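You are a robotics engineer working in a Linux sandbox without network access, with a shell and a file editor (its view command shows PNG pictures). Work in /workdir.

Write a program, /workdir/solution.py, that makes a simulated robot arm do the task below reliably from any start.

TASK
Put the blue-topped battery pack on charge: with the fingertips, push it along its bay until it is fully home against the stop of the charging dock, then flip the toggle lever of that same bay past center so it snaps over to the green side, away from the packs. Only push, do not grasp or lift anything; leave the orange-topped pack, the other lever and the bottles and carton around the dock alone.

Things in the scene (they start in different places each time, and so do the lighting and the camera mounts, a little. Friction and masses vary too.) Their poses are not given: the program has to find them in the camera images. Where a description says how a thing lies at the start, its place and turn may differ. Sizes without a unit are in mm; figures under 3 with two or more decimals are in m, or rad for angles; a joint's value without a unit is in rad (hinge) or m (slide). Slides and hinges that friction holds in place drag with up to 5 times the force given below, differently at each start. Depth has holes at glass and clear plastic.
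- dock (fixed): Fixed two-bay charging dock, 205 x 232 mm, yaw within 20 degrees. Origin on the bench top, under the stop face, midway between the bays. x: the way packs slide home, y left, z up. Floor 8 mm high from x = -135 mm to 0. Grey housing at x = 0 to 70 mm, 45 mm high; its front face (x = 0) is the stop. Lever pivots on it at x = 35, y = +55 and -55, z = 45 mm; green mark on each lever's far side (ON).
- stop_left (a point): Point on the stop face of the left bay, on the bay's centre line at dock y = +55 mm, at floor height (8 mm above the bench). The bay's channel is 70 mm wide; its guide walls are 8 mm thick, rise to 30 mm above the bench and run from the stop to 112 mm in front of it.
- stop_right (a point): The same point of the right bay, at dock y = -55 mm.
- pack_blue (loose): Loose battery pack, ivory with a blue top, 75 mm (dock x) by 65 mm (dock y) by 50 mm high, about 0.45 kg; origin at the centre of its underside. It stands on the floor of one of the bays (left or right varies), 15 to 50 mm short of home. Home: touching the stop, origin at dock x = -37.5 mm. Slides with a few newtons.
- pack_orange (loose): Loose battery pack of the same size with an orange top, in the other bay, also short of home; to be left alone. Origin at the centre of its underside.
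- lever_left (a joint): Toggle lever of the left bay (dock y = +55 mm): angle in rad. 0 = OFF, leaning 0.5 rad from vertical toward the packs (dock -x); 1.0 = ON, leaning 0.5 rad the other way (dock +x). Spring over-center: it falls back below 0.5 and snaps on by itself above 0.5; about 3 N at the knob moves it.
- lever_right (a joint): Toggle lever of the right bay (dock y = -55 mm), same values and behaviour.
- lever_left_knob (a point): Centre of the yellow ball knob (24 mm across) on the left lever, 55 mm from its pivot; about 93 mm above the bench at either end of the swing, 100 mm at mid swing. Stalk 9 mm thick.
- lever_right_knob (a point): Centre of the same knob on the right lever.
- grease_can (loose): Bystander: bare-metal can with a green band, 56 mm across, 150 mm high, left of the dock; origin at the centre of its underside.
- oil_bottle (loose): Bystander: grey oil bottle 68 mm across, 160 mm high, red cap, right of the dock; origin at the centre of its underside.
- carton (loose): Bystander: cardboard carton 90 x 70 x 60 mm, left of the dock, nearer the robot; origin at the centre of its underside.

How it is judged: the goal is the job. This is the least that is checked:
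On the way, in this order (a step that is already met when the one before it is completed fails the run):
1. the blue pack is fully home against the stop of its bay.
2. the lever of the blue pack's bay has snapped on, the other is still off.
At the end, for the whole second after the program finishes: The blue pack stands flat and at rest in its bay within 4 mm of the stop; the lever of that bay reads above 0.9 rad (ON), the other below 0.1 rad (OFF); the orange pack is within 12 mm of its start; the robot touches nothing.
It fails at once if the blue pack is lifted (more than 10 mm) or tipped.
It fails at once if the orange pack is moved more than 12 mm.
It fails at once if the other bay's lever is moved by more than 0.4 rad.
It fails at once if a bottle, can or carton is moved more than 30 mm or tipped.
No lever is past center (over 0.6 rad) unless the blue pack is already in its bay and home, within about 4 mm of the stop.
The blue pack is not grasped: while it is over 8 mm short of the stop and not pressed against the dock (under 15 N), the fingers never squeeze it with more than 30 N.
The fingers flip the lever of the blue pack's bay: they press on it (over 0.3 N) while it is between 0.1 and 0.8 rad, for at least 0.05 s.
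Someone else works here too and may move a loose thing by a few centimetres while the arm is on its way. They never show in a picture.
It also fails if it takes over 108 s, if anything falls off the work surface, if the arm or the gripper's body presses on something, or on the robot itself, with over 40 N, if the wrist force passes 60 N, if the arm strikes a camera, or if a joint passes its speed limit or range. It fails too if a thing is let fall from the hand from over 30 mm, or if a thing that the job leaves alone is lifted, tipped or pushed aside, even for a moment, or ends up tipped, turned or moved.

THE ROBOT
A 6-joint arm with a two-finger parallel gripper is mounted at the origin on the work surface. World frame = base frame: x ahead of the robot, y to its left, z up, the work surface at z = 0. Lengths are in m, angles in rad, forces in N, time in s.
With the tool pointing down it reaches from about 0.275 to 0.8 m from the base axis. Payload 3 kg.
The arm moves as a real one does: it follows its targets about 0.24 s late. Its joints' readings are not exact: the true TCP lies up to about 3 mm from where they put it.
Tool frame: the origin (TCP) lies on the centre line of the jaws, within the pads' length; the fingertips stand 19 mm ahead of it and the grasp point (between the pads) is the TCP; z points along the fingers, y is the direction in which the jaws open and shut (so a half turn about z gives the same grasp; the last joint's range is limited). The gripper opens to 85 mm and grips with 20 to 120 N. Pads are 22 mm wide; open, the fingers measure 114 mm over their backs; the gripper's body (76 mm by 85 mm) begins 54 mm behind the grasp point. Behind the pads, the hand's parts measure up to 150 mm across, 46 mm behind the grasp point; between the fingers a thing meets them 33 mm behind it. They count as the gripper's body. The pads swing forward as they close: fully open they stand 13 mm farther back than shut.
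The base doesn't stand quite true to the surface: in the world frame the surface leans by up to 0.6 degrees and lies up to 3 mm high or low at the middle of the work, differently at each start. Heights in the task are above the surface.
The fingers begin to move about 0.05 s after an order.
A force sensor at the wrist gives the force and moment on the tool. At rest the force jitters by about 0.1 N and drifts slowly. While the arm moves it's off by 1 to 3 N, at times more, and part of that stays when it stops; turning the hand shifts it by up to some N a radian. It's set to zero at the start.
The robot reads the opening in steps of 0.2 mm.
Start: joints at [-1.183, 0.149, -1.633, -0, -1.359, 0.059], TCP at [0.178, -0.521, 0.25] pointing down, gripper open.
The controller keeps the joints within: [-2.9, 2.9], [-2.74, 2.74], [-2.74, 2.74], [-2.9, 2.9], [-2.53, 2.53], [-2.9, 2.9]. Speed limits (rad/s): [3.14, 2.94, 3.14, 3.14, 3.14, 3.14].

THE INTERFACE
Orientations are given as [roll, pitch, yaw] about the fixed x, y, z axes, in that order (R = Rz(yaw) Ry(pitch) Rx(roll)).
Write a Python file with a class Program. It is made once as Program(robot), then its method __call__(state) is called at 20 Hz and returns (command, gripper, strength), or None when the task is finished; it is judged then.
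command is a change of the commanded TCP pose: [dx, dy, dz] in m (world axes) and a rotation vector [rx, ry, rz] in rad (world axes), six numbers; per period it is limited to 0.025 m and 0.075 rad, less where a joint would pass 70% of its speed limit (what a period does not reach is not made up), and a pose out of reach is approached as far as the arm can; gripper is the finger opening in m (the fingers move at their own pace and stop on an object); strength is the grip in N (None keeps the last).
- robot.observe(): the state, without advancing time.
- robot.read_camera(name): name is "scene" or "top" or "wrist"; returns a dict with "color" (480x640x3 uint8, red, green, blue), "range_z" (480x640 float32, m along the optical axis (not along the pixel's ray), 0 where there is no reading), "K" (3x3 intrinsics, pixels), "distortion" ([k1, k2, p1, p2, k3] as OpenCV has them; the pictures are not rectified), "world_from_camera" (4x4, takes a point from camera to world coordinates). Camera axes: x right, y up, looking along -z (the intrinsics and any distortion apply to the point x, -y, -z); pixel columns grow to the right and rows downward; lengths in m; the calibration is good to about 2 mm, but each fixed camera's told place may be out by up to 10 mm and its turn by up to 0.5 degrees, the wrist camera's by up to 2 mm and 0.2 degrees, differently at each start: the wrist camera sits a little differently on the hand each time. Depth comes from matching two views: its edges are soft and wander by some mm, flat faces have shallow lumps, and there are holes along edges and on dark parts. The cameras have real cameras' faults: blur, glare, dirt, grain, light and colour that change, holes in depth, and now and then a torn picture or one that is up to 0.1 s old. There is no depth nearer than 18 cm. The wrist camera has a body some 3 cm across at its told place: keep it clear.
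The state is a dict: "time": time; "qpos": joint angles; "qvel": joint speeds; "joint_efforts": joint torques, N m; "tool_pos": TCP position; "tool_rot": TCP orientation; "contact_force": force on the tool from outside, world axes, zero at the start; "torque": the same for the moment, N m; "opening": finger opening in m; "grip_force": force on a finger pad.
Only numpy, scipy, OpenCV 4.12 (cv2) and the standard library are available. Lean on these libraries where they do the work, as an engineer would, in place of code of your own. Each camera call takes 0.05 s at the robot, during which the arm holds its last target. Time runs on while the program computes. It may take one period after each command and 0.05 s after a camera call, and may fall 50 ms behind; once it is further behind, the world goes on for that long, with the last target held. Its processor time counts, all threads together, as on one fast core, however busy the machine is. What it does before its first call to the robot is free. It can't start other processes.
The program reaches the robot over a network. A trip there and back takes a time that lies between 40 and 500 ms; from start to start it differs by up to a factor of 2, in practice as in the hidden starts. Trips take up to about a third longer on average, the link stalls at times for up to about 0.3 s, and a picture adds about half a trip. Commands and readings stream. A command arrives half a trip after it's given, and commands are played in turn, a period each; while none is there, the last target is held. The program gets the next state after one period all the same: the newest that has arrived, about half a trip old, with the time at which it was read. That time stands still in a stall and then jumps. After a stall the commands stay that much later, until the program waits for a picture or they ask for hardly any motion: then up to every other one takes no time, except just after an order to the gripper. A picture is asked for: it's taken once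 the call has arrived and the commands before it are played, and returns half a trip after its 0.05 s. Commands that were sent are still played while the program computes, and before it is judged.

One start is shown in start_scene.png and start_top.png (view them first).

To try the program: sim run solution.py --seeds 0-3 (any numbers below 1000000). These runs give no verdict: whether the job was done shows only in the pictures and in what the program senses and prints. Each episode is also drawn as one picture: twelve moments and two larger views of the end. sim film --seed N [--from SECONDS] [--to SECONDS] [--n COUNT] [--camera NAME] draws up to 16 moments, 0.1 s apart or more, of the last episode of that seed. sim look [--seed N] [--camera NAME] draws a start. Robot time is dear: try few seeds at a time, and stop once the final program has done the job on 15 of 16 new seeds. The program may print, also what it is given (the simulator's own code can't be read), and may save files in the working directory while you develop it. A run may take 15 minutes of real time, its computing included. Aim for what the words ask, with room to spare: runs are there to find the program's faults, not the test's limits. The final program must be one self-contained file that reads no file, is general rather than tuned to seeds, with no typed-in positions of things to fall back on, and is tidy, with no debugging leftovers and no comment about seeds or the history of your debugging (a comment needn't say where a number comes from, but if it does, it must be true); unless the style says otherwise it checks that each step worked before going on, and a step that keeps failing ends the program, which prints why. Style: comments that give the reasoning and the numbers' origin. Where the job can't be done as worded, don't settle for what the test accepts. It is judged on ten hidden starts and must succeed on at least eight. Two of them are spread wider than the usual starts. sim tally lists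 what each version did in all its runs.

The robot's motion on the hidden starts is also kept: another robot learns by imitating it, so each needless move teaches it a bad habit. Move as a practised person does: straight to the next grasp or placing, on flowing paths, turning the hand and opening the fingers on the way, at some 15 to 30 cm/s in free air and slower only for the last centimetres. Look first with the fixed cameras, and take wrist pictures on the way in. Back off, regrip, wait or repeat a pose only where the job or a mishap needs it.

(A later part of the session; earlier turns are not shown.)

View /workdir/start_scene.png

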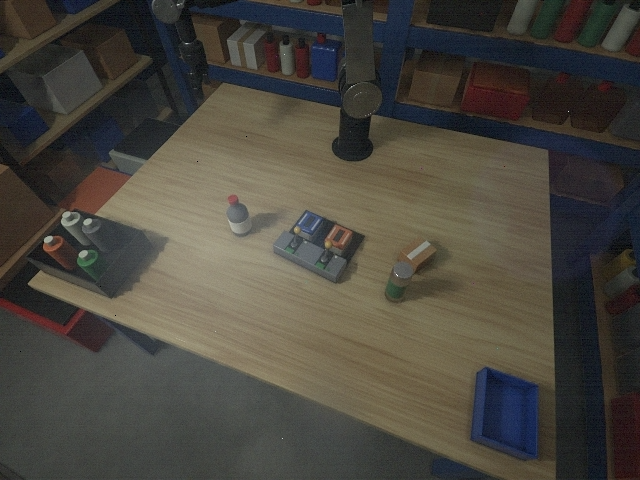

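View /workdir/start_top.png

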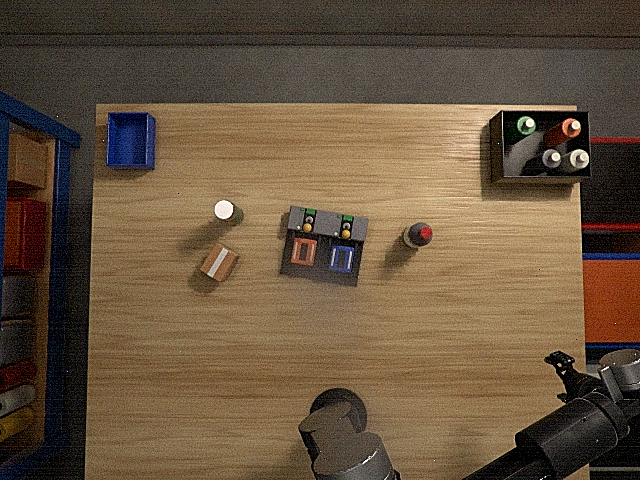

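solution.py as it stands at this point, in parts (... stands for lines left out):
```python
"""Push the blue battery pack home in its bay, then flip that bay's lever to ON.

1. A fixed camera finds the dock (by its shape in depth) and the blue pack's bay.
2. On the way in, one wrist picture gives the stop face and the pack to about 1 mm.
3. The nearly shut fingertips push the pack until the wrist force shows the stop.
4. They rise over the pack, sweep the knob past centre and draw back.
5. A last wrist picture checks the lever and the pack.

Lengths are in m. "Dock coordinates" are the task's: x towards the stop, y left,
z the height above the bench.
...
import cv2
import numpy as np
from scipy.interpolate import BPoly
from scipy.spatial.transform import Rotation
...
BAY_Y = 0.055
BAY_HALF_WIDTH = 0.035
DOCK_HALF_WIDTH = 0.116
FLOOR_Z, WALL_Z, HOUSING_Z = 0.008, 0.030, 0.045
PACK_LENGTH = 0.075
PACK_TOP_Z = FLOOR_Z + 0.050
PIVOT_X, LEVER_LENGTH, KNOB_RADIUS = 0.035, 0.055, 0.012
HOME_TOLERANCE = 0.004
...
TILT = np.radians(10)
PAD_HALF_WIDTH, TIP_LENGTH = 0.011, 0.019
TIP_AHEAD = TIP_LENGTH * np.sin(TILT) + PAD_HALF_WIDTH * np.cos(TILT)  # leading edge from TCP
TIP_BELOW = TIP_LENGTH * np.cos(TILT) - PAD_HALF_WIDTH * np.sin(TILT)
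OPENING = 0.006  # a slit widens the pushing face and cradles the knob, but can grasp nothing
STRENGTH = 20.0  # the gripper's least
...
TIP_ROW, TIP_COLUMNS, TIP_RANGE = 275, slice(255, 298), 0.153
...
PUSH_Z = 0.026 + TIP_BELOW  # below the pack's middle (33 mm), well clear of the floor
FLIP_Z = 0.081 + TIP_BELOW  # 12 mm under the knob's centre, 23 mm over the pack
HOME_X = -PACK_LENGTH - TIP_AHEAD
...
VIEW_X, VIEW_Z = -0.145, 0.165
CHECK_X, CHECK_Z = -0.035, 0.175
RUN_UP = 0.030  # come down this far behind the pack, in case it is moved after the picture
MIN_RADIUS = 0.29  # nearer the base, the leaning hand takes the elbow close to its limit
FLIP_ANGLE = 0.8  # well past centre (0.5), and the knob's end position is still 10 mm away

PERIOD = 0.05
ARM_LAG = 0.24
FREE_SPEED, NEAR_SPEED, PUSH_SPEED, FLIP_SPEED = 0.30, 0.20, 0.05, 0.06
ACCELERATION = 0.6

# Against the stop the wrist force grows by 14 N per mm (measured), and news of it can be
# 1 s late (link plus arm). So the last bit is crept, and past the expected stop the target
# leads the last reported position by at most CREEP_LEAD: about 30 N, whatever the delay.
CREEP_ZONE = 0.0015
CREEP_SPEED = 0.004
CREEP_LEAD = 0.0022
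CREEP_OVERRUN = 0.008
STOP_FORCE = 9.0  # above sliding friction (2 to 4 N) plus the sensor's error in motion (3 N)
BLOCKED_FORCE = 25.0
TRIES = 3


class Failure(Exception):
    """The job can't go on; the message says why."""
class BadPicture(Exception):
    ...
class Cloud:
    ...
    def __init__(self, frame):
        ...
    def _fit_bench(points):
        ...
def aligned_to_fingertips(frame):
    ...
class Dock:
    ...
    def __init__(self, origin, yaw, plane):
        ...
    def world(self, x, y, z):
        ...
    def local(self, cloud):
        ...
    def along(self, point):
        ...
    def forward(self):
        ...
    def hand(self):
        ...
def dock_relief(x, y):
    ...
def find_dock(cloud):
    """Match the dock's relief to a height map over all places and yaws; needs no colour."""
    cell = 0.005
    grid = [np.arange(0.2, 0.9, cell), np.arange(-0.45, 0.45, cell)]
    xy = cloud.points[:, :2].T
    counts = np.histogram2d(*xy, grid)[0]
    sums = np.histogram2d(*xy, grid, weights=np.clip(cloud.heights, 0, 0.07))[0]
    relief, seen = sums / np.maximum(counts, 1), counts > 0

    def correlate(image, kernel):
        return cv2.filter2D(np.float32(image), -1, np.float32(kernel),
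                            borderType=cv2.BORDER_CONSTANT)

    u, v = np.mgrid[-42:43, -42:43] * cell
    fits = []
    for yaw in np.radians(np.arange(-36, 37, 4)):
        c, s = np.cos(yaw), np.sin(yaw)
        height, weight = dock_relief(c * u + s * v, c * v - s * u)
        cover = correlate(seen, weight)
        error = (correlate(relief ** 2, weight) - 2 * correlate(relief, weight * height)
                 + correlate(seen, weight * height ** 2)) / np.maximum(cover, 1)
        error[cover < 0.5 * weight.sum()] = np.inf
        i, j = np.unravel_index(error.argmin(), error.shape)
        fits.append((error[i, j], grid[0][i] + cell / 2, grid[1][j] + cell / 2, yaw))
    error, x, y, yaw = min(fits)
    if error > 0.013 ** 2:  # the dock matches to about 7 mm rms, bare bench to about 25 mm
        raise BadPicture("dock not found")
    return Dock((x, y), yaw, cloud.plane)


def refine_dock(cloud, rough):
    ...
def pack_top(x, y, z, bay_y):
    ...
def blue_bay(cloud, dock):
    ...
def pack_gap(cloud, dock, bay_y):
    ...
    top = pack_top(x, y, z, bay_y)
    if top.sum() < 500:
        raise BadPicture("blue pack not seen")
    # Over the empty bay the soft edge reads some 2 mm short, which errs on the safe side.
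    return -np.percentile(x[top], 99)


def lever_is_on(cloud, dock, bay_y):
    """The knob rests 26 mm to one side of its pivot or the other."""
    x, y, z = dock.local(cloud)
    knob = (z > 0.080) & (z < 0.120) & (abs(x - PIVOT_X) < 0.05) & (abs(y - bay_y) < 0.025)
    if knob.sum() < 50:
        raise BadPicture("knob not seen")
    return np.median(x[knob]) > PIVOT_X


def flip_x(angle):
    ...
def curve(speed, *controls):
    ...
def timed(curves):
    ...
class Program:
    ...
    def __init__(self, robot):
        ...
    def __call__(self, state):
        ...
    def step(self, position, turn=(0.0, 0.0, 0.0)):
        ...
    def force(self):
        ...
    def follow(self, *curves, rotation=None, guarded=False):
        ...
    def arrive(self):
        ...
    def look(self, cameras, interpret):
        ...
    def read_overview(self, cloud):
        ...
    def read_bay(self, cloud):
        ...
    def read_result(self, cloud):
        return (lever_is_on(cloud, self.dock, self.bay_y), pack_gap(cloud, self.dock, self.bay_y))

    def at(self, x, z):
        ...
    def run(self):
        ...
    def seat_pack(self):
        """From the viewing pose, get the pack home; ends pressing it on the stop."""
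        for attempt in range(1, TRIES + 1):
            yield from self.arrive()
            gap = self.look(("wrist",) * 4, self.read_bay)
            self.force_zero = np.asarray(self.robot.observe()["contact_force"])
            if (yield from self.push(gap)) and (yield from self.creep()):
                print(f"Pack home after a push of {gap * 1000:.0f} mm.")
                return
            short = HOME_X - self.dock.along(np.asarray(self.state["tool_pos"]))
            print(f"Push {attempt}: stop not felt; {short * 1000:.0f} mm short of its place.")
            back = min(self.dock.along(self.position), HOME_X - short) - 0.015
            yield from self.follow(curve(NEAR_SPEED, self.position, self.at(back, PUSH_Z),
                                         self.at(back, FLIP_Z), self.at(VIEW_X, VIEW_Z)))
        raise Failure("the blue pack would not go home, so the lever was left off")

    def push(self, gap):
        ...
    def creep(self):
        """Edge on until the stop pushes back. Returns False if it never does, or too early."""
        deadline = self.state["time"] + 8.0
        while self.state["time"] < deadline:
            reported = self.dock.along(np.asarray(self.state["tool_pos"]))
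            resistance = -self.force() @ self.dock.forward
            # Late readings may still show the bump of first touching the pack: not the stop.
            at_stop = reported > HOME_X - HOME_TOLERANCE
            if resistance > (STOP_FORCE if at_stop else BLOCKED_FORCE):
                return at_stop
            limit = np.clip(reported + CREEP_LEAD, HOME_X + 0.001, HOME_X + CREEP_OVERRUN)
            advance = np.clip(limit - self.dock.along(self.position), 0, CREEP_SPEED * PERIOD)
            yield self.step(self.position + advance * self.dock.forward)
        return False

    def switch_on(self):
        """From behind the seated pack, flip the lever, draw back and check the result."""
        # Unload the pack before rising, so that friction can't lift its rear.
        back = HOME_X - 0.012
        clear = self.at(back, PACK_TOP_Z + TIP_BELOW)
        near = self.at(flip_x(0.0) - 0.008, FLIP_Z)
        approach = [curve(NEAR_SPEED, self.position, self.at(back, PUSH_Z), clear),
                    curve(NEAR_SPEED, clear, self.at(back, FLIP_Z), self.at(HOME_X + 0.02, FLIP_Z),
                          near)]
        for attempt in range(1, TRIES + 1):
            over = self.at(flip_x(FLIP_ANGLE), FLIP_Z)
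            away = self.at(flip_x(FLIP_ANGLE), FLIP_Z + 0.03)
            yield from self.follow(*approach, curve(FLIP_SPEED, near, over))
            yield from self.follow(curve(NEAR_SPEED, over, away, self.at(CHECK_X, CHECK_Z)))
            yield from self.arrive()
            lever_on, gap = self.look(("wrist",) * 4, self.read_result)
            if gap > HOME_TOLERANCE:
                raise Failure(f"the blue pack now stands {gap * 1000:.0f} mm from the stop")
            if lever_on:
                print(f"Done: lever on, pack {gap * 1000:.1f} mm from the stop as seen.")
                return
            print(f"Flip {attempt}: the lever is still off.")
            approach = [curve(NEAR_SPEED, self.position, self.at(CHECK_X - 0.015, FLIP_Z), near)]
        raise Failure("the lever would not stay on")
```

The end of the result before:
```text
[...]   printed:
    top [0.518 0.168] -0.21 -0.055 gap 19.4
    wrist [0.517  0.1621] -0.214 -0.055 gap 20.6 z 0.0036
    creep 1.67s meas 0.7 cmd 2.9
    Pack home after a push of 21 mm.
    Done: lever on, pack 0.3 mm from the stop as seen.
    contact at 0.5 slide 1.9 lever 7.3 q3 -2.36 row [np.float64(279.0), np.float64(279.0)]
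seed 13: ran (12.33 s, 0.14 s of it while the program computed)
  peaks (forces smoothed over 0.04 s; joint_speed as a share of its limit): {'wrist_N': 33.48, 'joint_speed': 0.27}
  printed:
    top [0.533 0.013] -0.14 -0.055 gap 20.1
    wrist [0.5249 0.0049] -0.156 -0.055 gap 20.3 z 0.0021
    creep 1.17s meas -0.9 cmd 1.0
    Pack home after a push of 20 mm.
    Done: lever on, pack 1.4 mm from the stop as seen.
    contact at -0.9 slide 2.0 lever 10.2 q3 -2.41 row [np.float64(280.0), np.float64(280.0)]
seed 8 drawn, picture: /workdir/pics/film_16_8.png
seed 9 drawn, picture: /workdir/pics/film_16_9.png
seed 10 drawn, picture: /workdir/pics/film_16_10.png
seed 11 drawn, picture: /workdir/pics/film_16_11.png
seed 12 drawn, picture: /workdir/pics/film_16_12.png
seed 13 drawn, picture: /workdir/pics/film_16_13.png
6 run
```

```bash
cd /workdir; cat > t4.py <<'E'
from solution import *
import glob,pickle
np.set_printoptions(precision=1,suppress=True,linewidth=170)
ims=[]
for p in sorted(glob.glob('d/r_*')):
    d=pickle.load(open(p,'rb')); D=Dock(*d['dock'][:3]); by=d['dock'][3]
    F=np.array([l[0]['contact_force']-d['f0'] for l in d['log']]); X=np.array([D.along(l[0]['tool_pos'])-HOME_X for l in d['log']])*1e3; fx=-F@D.forward
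    k=np.nonzero((fx>6)&(X>-5))[0][0]; print(p,'contact %.1f'%X[k], 'peak',F[np.linalg.norm(F,axis=1).argmax()])
    for n,f in d['f'][1:]:
        c=Cloud(aligned_to_fingertips(f)); x,y,z=D.local(c)
        m=(abs(z-.045)<.004)&(x>-.005)&(x<.09)&(abs(y)<.14); pk=pack_top(x,y,z,by); po=pack_top(x,y,z,-by)
        fm=(z>.016)&(z<.038)&(abs(x)<.005)
        kn=(z>.085)&(abs(y+by)<.02)&(abs(x)<.04)
        print('  hous',np.percentile(x[m],[1,99])*1e3,np.percentile(y[m],[.5,99.5])*1e3,'blue',np.percentile(x[pk],[1,99])*1e3,'or',np.percentile(x[po],[1,99])*1e3,'face by y',np.array([np.median(x[fm&(abs(y-a)<.025)]) if (fm&(abs(y-a)<.025)).any() else 0 for a in(-.1,-.05,0,.05,.1)])*1e3,'z %.1f'%(1e3*(D.origin@c.plane[:2]+c.plane[2])),c.plane[:2]*1e3,'camz %.1f'%(1e3*f['world_from_camera'][2,3]))
        ims.append(f['color'][::2,::2,::-1])
cv2.imwrite('a.png',np.vstack([np.hstack(ims[i:i+4]) for i in range(0,16,4)]))
E
python3 t4.py
```

View /workdir/a.png

```text
d/r_0.478_-0.007.pkl contact 1.7 peak [-29.8   3.9  30.1]
  hous [-0.2 45.5] [-112.4  112.4] blue [-117.3  -46.8] or [-90.1 -19. ] face by y [0.3 0.  0.  0.2 0.3] z -1.3 [ 4.  -0.9] camz 301.3
  hous [ 2.5 68.9] [-112.6  111.8] blue [-67.8   0.7] or [-86.9 -15.6] face by y [ 1.   0.4 -1.4  0.   0.3] z -0.9 [ 5.1 -1.6] camz 306.6
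d/r_0.498_0.113.pkl contact 1.0 peak [-37.9   1.   35.5]
  hous [ 0.4 48.6] [-113.1  112.9] blue [-120.2  -49.2] or [-120.   -49.3] face by y [0.7 0.7 0.5 0.5 0.8] z 0.2 [ 0.1 13.8] camz 299.5
  hous [ 2.6 69. ] [-113.   112.5] blue [-66.8   0.3] or [-114.1  -46.9] face by y [ 1.4  0.4 -1.5  1.1  0. ] z 0.5 [ 1.3 13.4] camz 309.5
d/r_0.518_0.168.pkl contact 0.5 peak [-27.2   0.   25.9]
  hous [-0.2 46.2] [-112.7  112.2] blue [-91.8 -20.6] or [-110.5  -39.5] face by y [0.4 0.1 0.1 0.1 0.2] z 3.6 [7.1 2.1] camz 298.8
  hous [ 1.9 68.7] [-113.3  112.5] blue [-69.1  -0.3] or [-66.1 -36.5] face by y [-0.8  0.  -1.7 -0.4 -4.4] z 4.0 [8.6 1.5] camz 311.8
d/r_0.528_-0.067.pkl contact -1.7 peak [-27.2  -1.6  25.5]
  hous [ 0.2 63.5] [-113.3  113.4] blue [-98.1 -27.2] or [-122.1  -50.7] face by y [0.3 0.2 0.  0.3 0.1] z 1.8 [ 1.3 -1.6] camz 306.4
  hous [ 1.  67.8] [-113.4  113.3] blue [-66.3  -2.2] or [-116.1  -49.3] face by y [-0.6 -2.  -2.4 -1.2 -1.7] z 1.0 [ 0.9 -1.3] camz 310.1
d/r_0.533_0.013.pkl contact -0.9 peak [-25.1   6.   22.3]
  hous [ 0.2 64.4] [-113.7  113. ] blue [-91.5 -20.3] or [-120.4  -49. ] face by y [0.2 0.  0.1 0.2 0.2] z 2.1 [0.  4.1] camz 310.9
  hous [ 1.1 68.4] [-114.   112.3] blue [-63.8  -1.4] or [-63.9 -47. ] face by y [-1.7  0.  -2.2 -0.9 -4.3] z 1.6 [0.3 3.5] camz 308.6
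d/r_0.578_0.118.pkl contact -0.4 peak [-18.4  -0.9  16.5]
  hous [ 0.1 47.9] [-112.8  112.9] blue [-93.  -21.7] or [-119.2  -48. ] face by y [0.1 0.2 0.2 0.3 0.1] z 1.3 [-0.9  2.1] camz 307.4
  hous [ 1.4 68.3] [-113.   112.7] blue [-69.2  -0.5] or [-115.8  -45.7] face by y [ 0.2 -1.4 -1.7  0.  -1.6] z 1.1 [-0.8  2. ] camz 309.6
d/r_0.583_-0.012.pkl contact 2.4 peak [-25.6   3.6  25.6]
  hous [ 2.6 50.5] [-113.1  113.2] blue [-85.9 -14.9] or [-96.8 -25.3] face by y [2.7 2.9 2.8 2.8 2.9] z 4.4 [-4.6  6.6] camz 309.8
  hous [ 4.5 71. ] [-113.7  112.4] blue [-67.8   2.8] or [-95.  -23.5] face by y [-2.   2.6 -0.4  0.   1.7] z 4.3 [-4.4  6.3] camz 313.7
d/r_0.663_-0.142.pkl contact -0.4 peak [-13.4   4.3  11. ]
  hous [ 0.1 52.3] [-113.5  112.7] blue [-108.   -37.3] or [-105.3  -33.7] face by y [ 0.1  0.1  0.2  0.5 -0.2] z 0.4 [-0.8  6.3] camz 300.9
  hous [ 1.3 68.1] [-113.7  113.1] blue [-68.8  -0.3] or [-66.9 -31.8] face by y [-1.4  0.  -1.9 -1.5 -4.2] z -0.1 [-0.9  6.6] camz 307.9
```

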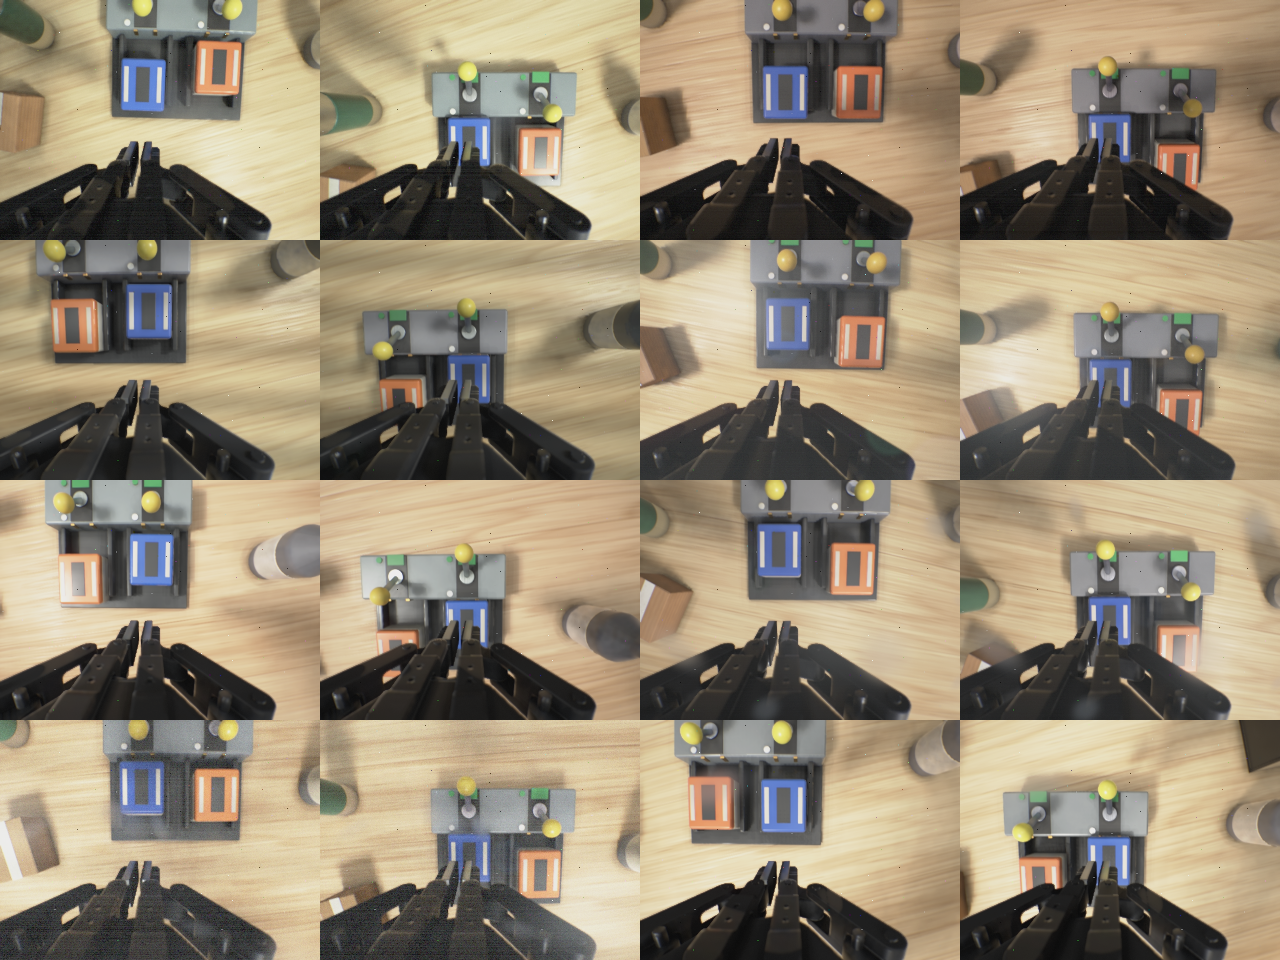

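```bash
cd /workdir; python3 - <<'E'
s=open('solution.py').read()
def rep(a,b):
    global s
    assert s.count(a)==1,a
    s=s.replace(a,b)
a=s.index('# Against the stop the wrist'); b=s.index('STOP_FORCE = ')
s=s[:a]+'''# The arm is stiff and news of a force can be 1 s late (link plus arm), so reacting to force
# alone would pass the 60 N limit. The last bit is therefore crept, with the target never
# further ahead of the reported position than would press with PRESS_FORCE.
CREEP_ZONE = 0.0025  # the stop is felt within about 2 mm of where it is seen
CREEP_SPEED = 0.005
CREEP_OVERRUN = 0.008
PRESS_FORCE = 32.0
ARM_STIFFNESS = 3000.0  # N/m at 1 m reach, over reach squared: fitted to presses at 0.4 to 0.6 m
'''+s[b:]
rep("(2 to 4 N)","(2 to 5 N)")
rep("to about 1 mm","to about 2 mm")
rep('''        deadline = self.state["time"] + 8.0
''','''        lead = PRESS_FORCE * np.sum(self.position[:2] ** 2) / ARM_STIFFNESS
        deadline = self.state["time"] + 10.0
''')
rep("limit = np.clip(reported + CREEP_LEAD, HOME_X + 0.001, HOME_X + CREEP_OVERRUN)","limit = min(max(reported, HOME_X - CREEP_ZONE) + lead, HOME_X + CREEP_OVERRUN)")
a=s.index('            short = HOME_X - self'); b=s.index('        raise Failure("the blue pack would not')
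s=s[:a]+'''            held_at = np.asarray(self.state["tool_pos"])
            short = HOME_X - self.dock.along(held_at)
            print(f"Push {attempt}: stop not felt; {short * 1000:.0f} mm short of its place.")
            # Withdraw from where the hand really is, which a blocked target may be well past.
            back = held_at - 0.015 * self.dock.forward
            up = np.r_[back[:2], max(back[2], FLIP_Z)]
            yield from self.follow(
                curve(NEAR_SPEED, self.position, back, up, self.at(VIEW_X, VIEW_Z)))
'''+s[b:]
rep('''def lever_is_on(cloud, dock, bay_y):
    """The knob rests 26 mm to one side of its pivot or the other."""''','''def knob_place(cloud, dock, bay_y):
    """Dock x and y of a bay's knob, the only thing that stands this high over the housing."""''')
rep("return np.median(x[knob]) > PIVOT_X","return np.median(x[knob]), np.median(y[knob])")
rep("return (lever_is_on(cloud, self.dock, self.bay_y), pack_gap(cloud, self.dock, self.bay_y))","return knob_place(cloud, self.dock, self.bay_y), pack_gap(cloud, self.dock, self.bay_y)")
a=s.index('        near = self.at(flip_x(0.0)')
s=s[:a]+'''        near = flip_x(0.0) - 0.008
        approach = [curve(NEAR_SPEED, self.position, self.at(back, PUSH_Z), clear),
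                    curve(NEAR_SPEED, clear, self.at(back, FLIP_Z),
                          self.at(HOME_X + 0.020, FLIP_Z), self.at(near, FLIP_Z))]
        for attempt in range(1, TRIES + 1):
            over = self.at(flip_x(FLIP_ANGLE), FLIP_Z)
            yield from self.follow(*approach, curve(FLIP_SPEED, self.at(near, FLIP_Z), over))
            # Leave upward at first: the lagging arm would cut a plain reversal short.
            yield from self.follow(
                curve(NEAR_SPEED, over, over + (0, 0, 0.030), self.at(CHECK_X, CHECK_Z)))
            yield from self.arrive()
            (knob_x, knob_y), gap = self.look(("wrist",) * 4, self.read_result)
            if gap > HOME_TOLERANCE:
                raise Failure(f"the blue pack now stands {gap * 1000:.0f} mm from the stop")
            if knob_x > PIVOT_X:  # the knob rests 26 mm to one side of its pivot or the other
                print(f"Done: lever on, pack {gap * 1000:.1f} mm from the stop as seen.")
                return
            print(f"Flip {attempt}: the lever is still off.")
            self.bay_y = knob_y  # aim at the knob itself this time
            approach = [curve(NEAR_SPEED, self.position, self.at(near - 0.030, FLIP_Z),
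                              self.at(near, FLIP_Z))]
        raise Failure("the lever would not stay on")
'''
open('solution.py','w').write(s)
E
cat > fault.py <<'E'

_Q=Program
class Program(_Q):
    n=0
    def creep(s):
        s.n+=1
        if s.n==1:
            yield from s.arrive(); return False
        return (yield from super().creep())
    def switch_on(s):
        global FLIP_ANGLE
        FLIP_ANGLE=0.2
        yield from super().switch_on()
    def read_result(s,c):
        global FLIP_ANGLE
        FLIP_ANGLE=0.8
        return super().read_result(c)
    def read_overview(s,c):
        if not hasattr(s,'k'):
            s.k=1; raise BadPicture('injected')
        super().read_overview(c)
E
cat > t5.py <<'E'
from solution import *
import solution,glob,pickle
src=open('solution.py').read().replace('    if error > 0.013','    print("rms %.4f"%error**.5,end=" ")\n    if error > 0.013'); g={}; exec(src,g)
for p in sorted(glob.glob('d/r_*')):
    d=pickle.load(open(p,'rb')); c=Cloud(d['f'][0][1]); D=g['find_dock'](c); x,y,z=D.local(c)
    P=np.array([l[0]['tool_pos'] for l in d['log']]); ob=c.points[(z>.03)&((abs(y)>.14)|(abs(x)>.17))&(c.points[:,0]>.25)&(c.points[:,1]>-.4)]
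    print('clear %.3f'%min(np.linalg.norm(ob-q,axis=1).min() for q in P),end=' ')
    c.heights[(abs(y)<.15)&(abs(x)<.17)]=0
    try: g['find_dock'](c)
    except Exception as e: print(e)
E
python3 t5.py; cat solution.py tail.py fault.py > devf.py; sim run devf.py --seeds 14
```

```text
rms 0.0070 clear 0.143 rms 0.0224 dock not found
rms 0.0060 clear 0.179 rms 0.0225 dock not found
rms 0.0058 clear 0.200 rms 0.0227 dock not found
rms 0.0067 clear 0.210 rms 0.0225 dock not found
rms 0.0070 clear 0.148 rms 0.0225 dock not found
rms 0.0067 clear 0.158 rms 0.0209 dock not found
rms 0.0063 clear 0.162 rms 0.0227 dock not found
rms 0.0067 clear 0.285 rms 0.0192 dock not found
seed 14: ran (20.08 s, 0.16 s of it while the program computed)
  peaks (forces smoothed over 0.04 s; joint_speed as a share of its limit): {'wrist_N': 35.44, 'joint_speed': 0.33}
  printed:
    Unusable top picture: injected
    top [0.498 0.083] 0.21 0.055 gap 25.6
    wrist [0.5005 0.0779] 0.238 0.055 gap 29.8 z 0.0007
    Push 1: stop not felt; 26 mm short of its place.
    wrist [0.5006 0.0778] 0.238 0.055 gap 5.1 z 0.0008
    creep 1.74s meas -0.3 cmd 1.3
    Pack home after a push of 5 mm.
    Flip 1: the lever is still off.
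    Done: lever on, pack 0.4 mm from the stop as seen.
    contact at -0.3 slide 1.0 lever 11.1 q3 -2.48 row [np.float64(281.0), np.float64(281.0), np.float64(281.0), np.float64(281.0)]
seed 14 drawn, picture: /workdir/pics/film_17_14.png
1 run
```

```bash
cd /workdir; sed -i 's/bare bench to about 25 mm/bare bench to about 20 mm/' solution.py; sim run solution.py --seeds 100-107
cat > m.py <<'E'
import cv2,glob,sys,numpy as np
im=[]
for s in range(int(sys.argv[1]),int(sys.argv[1])+8):
    a=cv2.imread(sorted(glob.glob('pics/film_*_%d.png'%s))[-1])
    sc=np.vstack([cv2.resize(a[y+50:y+170,x+80:x+240],(300,225)) for x,y in((0,0),(900,450))])
    im.append(np.hstack([sc,a[675:1125,:600]]))
cv2.imwrite('a.png',np.vstack([np.hstack(im[i:i+2]) for i in range(0,8,2)]))
E
python3 m.py 100
```

View /workdir/a.png

```text
seed 100: ran (13.09 s, 0.15 s of it while the program computed)
  peaks (forces smoothed over 0.04 s; joint_speed as a share of its limit): {'wrist_N': 34.85, 'joint_speed': 0.3}
  printed:
    Pack home after a push of 18 mm.
    Done: lever on, pack -0.3 mm from the stop as seen.
seed 101: ran (12.19 s, 0.17 s of it while the program computed)
  peaks (forces smoothed over 0.04 s; joint_speed as a share of its limit): {'wrist_N': 25.39, 'joint_speed': 0.21}
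  printed:
    Pack home after a push of 19 mm.
    Done: lever on, pack 0.2 mm from the stop as seen.
seed 102: ran (12.79 s, 0.13 s of it while the program computed)
  peaks (forces smoothed over 0.04 s; joint_speed as a share of its limit): {'wrist_N': 29.11, 'joint_speed': 0.25}
  printed:
    Pack home after a push of 18 mm.
    Done: lever on, pack 0.8 mm from the stop as seen.
seed 103: ran (12.43 s, 0.15 s of it while the program computed)
  peaks (forces smoothed over 0.04 s; joint_speed as a share of its limit): {'wrist_N': 32.65, 'joint_speed': 0.26}
  printed:
    Pack home after a push of 22 mm.
    Done: lever on, pack 1.8 mm from the stop as seen.
seed 104: ran (13.7 s, 0.14 s of it while the program computed)
  peaks (forces smoothed over 0.04 s; joint_speed as a share of its limit): {'wrist_N': 30.13, 'joint_speed': 0.26}
  printed:
    Pack home after a push of 39 mm.
    Done: lever on, pack -0.2 mm from the stop as seen.
seed 105: ran (13.48 s, 0.15 s of it while the program computed)
  peaks (forces smoothed over 0.04 s; joint_speed as a share of its limit): {'wrist_N': 30.66, 'joint_speed': 0.22}
  printed:
    Pack home after a push of 31 mm.
    Done: lever on, pack -0.0 mm from the stop as seen.
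seed 106: ran (13.13 s, 0.13 s of it while the program computed)
  peaks (forces smoothed over 0.04 s; joint_speed as a share of its limit): {'wrist_N': 34.72, 'joint_speed': 0.25}
  printed:
    Pack home after a push of 19 mm.
    Done: lever on, pack 1.8 mm from the stop as seen.
seed 107: ran (12.2 s, 0.13 s of it while the program computed)
  peaks (forces smoothed over 0.04 s; joint_speed as a share of its limit): {'wrist_N': 24.85, 'joint_speed': 0.18}
  printed:
    Pack home after a push of 47 mm.
    Done: lever on, pack 1.1 mm from the stop as seen.
seed 100 drawn, picture: /workdir/pics/film_25_100.png
seed 101 drawn, picture: /workdir/pics/film_25_101.png
seed 102 drawn, picture: /workdir/pics/film_25_102.png
seed 103 drawn, picture: /workdir/pics/film_25_103.png
seed 104 drawn, picture: /workdir/pics/film_25_104.png
seed 105 drawn, picture: /workdir/pics/film_25_105.png
seed 106 drawn, picture: /workdir/pics/film_25_106.png
seed 107 drawn, picture: /workdir/pics/film_25_107.png
8 run
```

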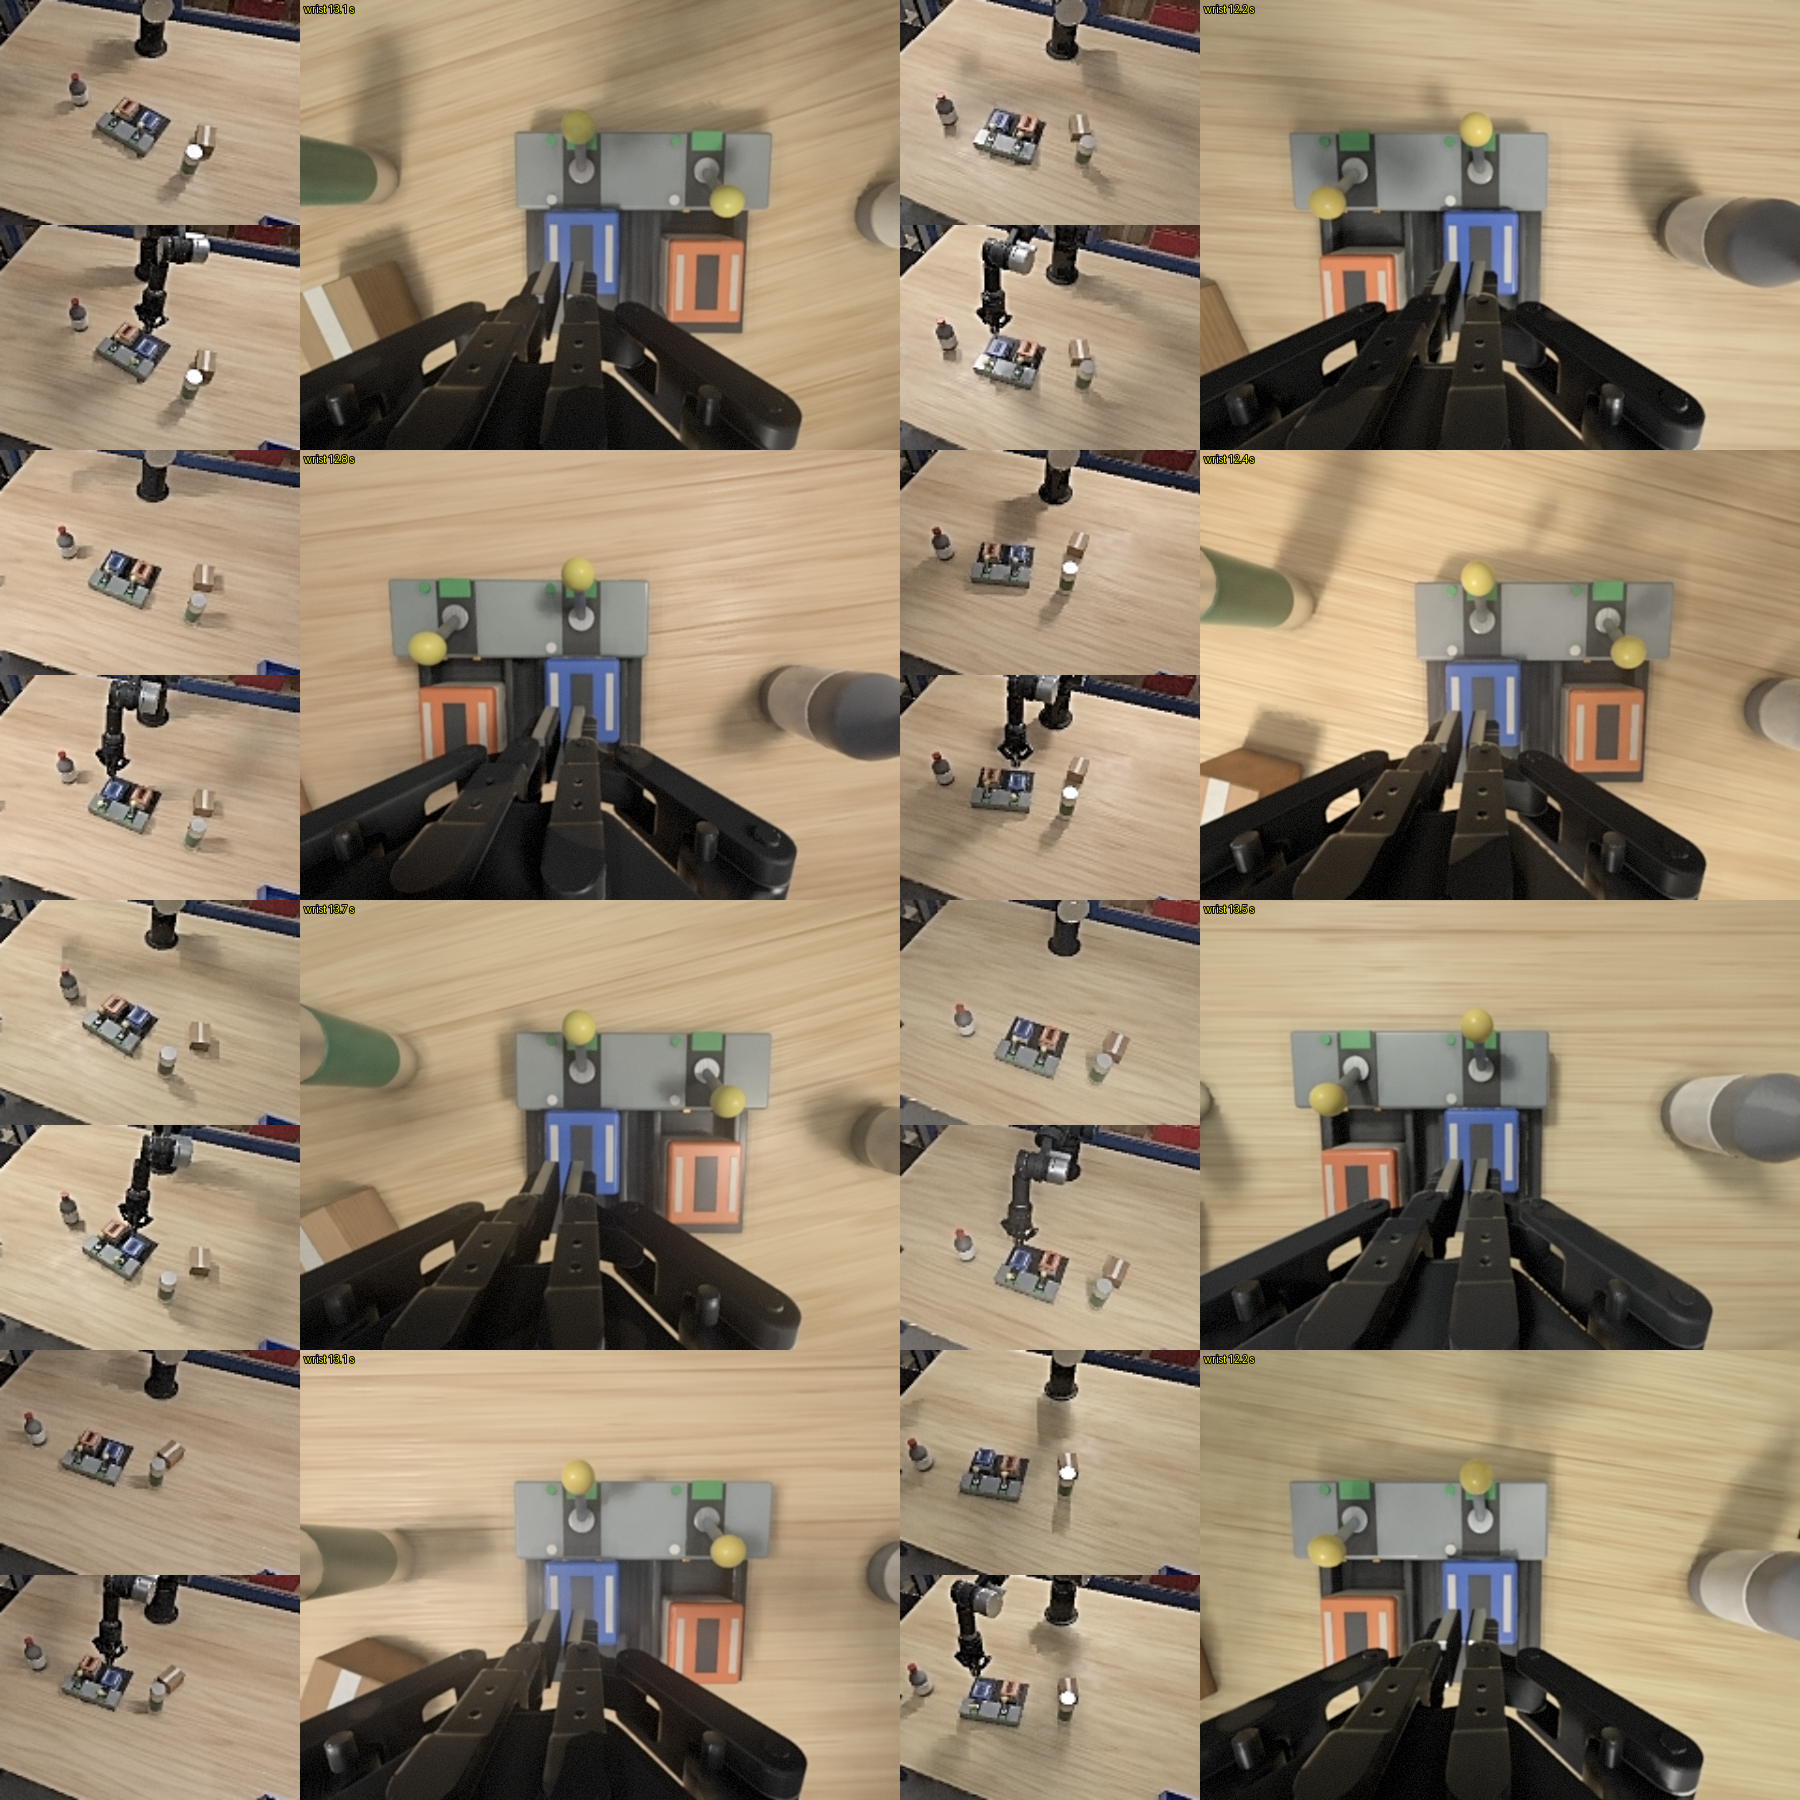

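```bash
cd /workdir; sim run solution.py --seeds 108-115 | grep -v drawn; python3 m.py 108; sim tally
```

View /workdir/a.png

```text
seed 108: ran (13.74 s, 0.17 s of it while the program computed)
  peaks (forces smoothed over 0.04 s; joint_speed as a share of its limit): {'wrist_N': 26.36, 'joint_speed': 0.27}
  printed:
    Pack home after a push of 37 mm.
    Done: lever on, pack -0.1 mm from the stop as seen.
seed 109: ran (13.12 s, 0.15 s of it while the program computed)
  peaks (forces smoothed over 0.04 s; joint_speed as a share of its limit): {'wrist_N': 30.95, 'joint_speed': 0.23}
  printed:
    Pack home after a push of 32 mm.
    Done: lever on, pack 0.7 mm from the stop as seen.
seed 110: ran (12.98 s, 0.14 s of it while the program computed)
  peaks (forces smoothed over 0.04 s; joint_speed as a share of its limit): {'wrist_N': 37.61, 'joint_speed': 0.34}
  printed:
    Pack home after a push of 44 mm.
    Done: lever on, pack 0.5 mm from the stop as seen.
seed 111: ran (12.81 s, 0.15 s of it while the program computed)
  peaks (forces smoothed over 0.04 s; joint_speed as a share of its limit): {'wrist_N': 27.86, 'joint_speed': 0.27}
  printed:
    Pack home after a push of 25 mm.
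    Done: lever on, pack 0.1 mm from the stop as seen.
seed 112: ran (14.42 s, 0.15 s of it while the program computed)
  peaks (forces smoothed over 0.04 s; joint_speed as a share of its limit): {'wrist_N': 28.12, 'joint_speed': 0.29}
  printed:
    Pack home after a push of 49 mm.
    Done: lever on, pack 0.3 mm from the stop as seen.
seed 113: ran (13.1 s, 0.14 s of it while the program computed)
  peaks (forces smoothed over 0.04 s; joint_speed as a share of its limit): {'wrist_N': 26.26, 'joint_speed': 0.19}
  printed:
    Pack home after a push of 50 mm.
    Done: lever on, pack 0.7 mm from the stop as seen.
seed 114: ran (13.47 s, 0.15 s of it while the program computed)
  peaks (forces smoothed over 0.04 s; joint_speed as a share of its limit): {'wrist_N': 26.77, 'joint_speed': 0.22}
  printed:
    Pack home after a push of 31 mm.
    Done: lever on, pack 0.4 mm from the stop as seen.
seed 115: ran (13.18 s, 0.14 s of it while the program computed)
  peaks (forces smoothed over 0.04 s; joint_speed as a share of its limit): {'wrist_N': 29.22, 'joint_speed': 0.25}
  printed:
    Pack home after a push of 45 mm.
    Done: lever on, pack 1.8 mm from the stop as seen.
8 run
version 1, probe.py: 4 runs, on seeds 0-3; peak wrist force 0 N, highest fall 0 mm, largest shift of a thing to be left alone 0 mm
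version 2, probe2.py: 4 runs, on seeds 4-7; peak wrist force 1 N, highest fall 0 mm, largest shift of a thing to be left alone 0 mm
version 3, dev.py: 2 runs, on seeds 5-6; peak wrist force 52 N, highest fall 0 mm, largest shift of a thing to be left alone 0 mm
version 4, dev.py: 6 runs, on seeds 8-13; peak wrist force 42 N, highest fall 0 mm, largest shift of a thing to be left alone 0 mm
version 5, devf.py: 1 runs, on seeds 14; peak wrist force 35 N, highest fall 0 mm, largest shift of a thing to be left alone 0 mm
version 6, solution.py as it stands: 16 runs, on seeds 100-115; peak wrist force 38 N, highest fall 0 mm, largest shift of a thing to be left alone 0 mm
```

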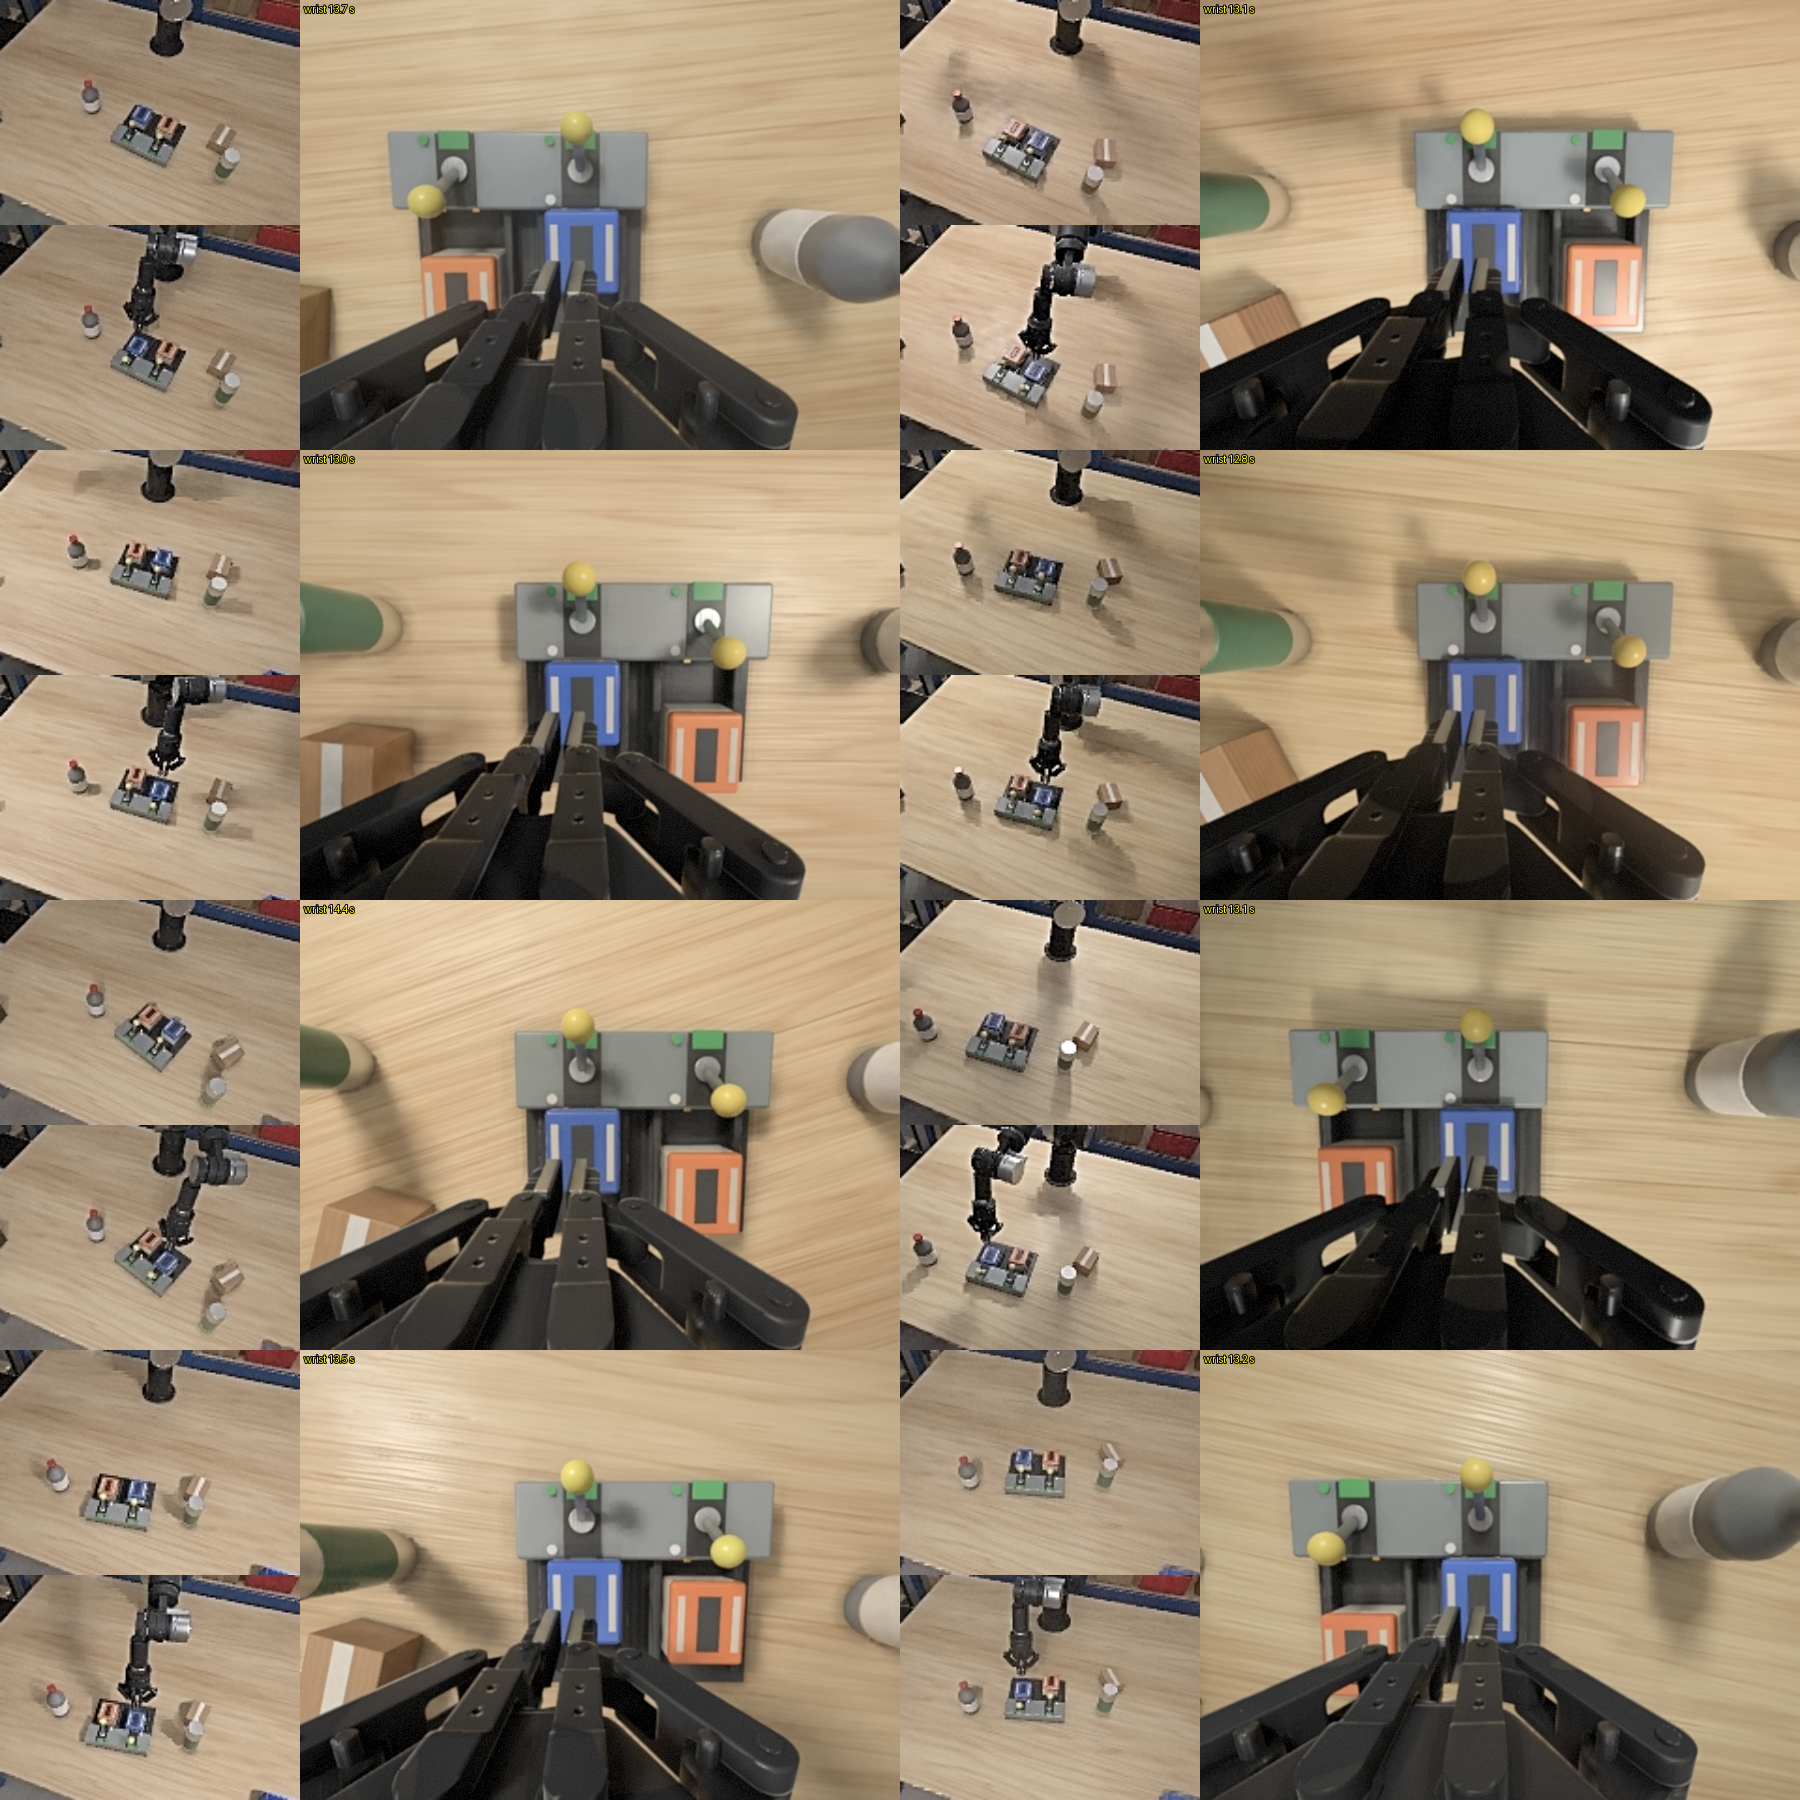

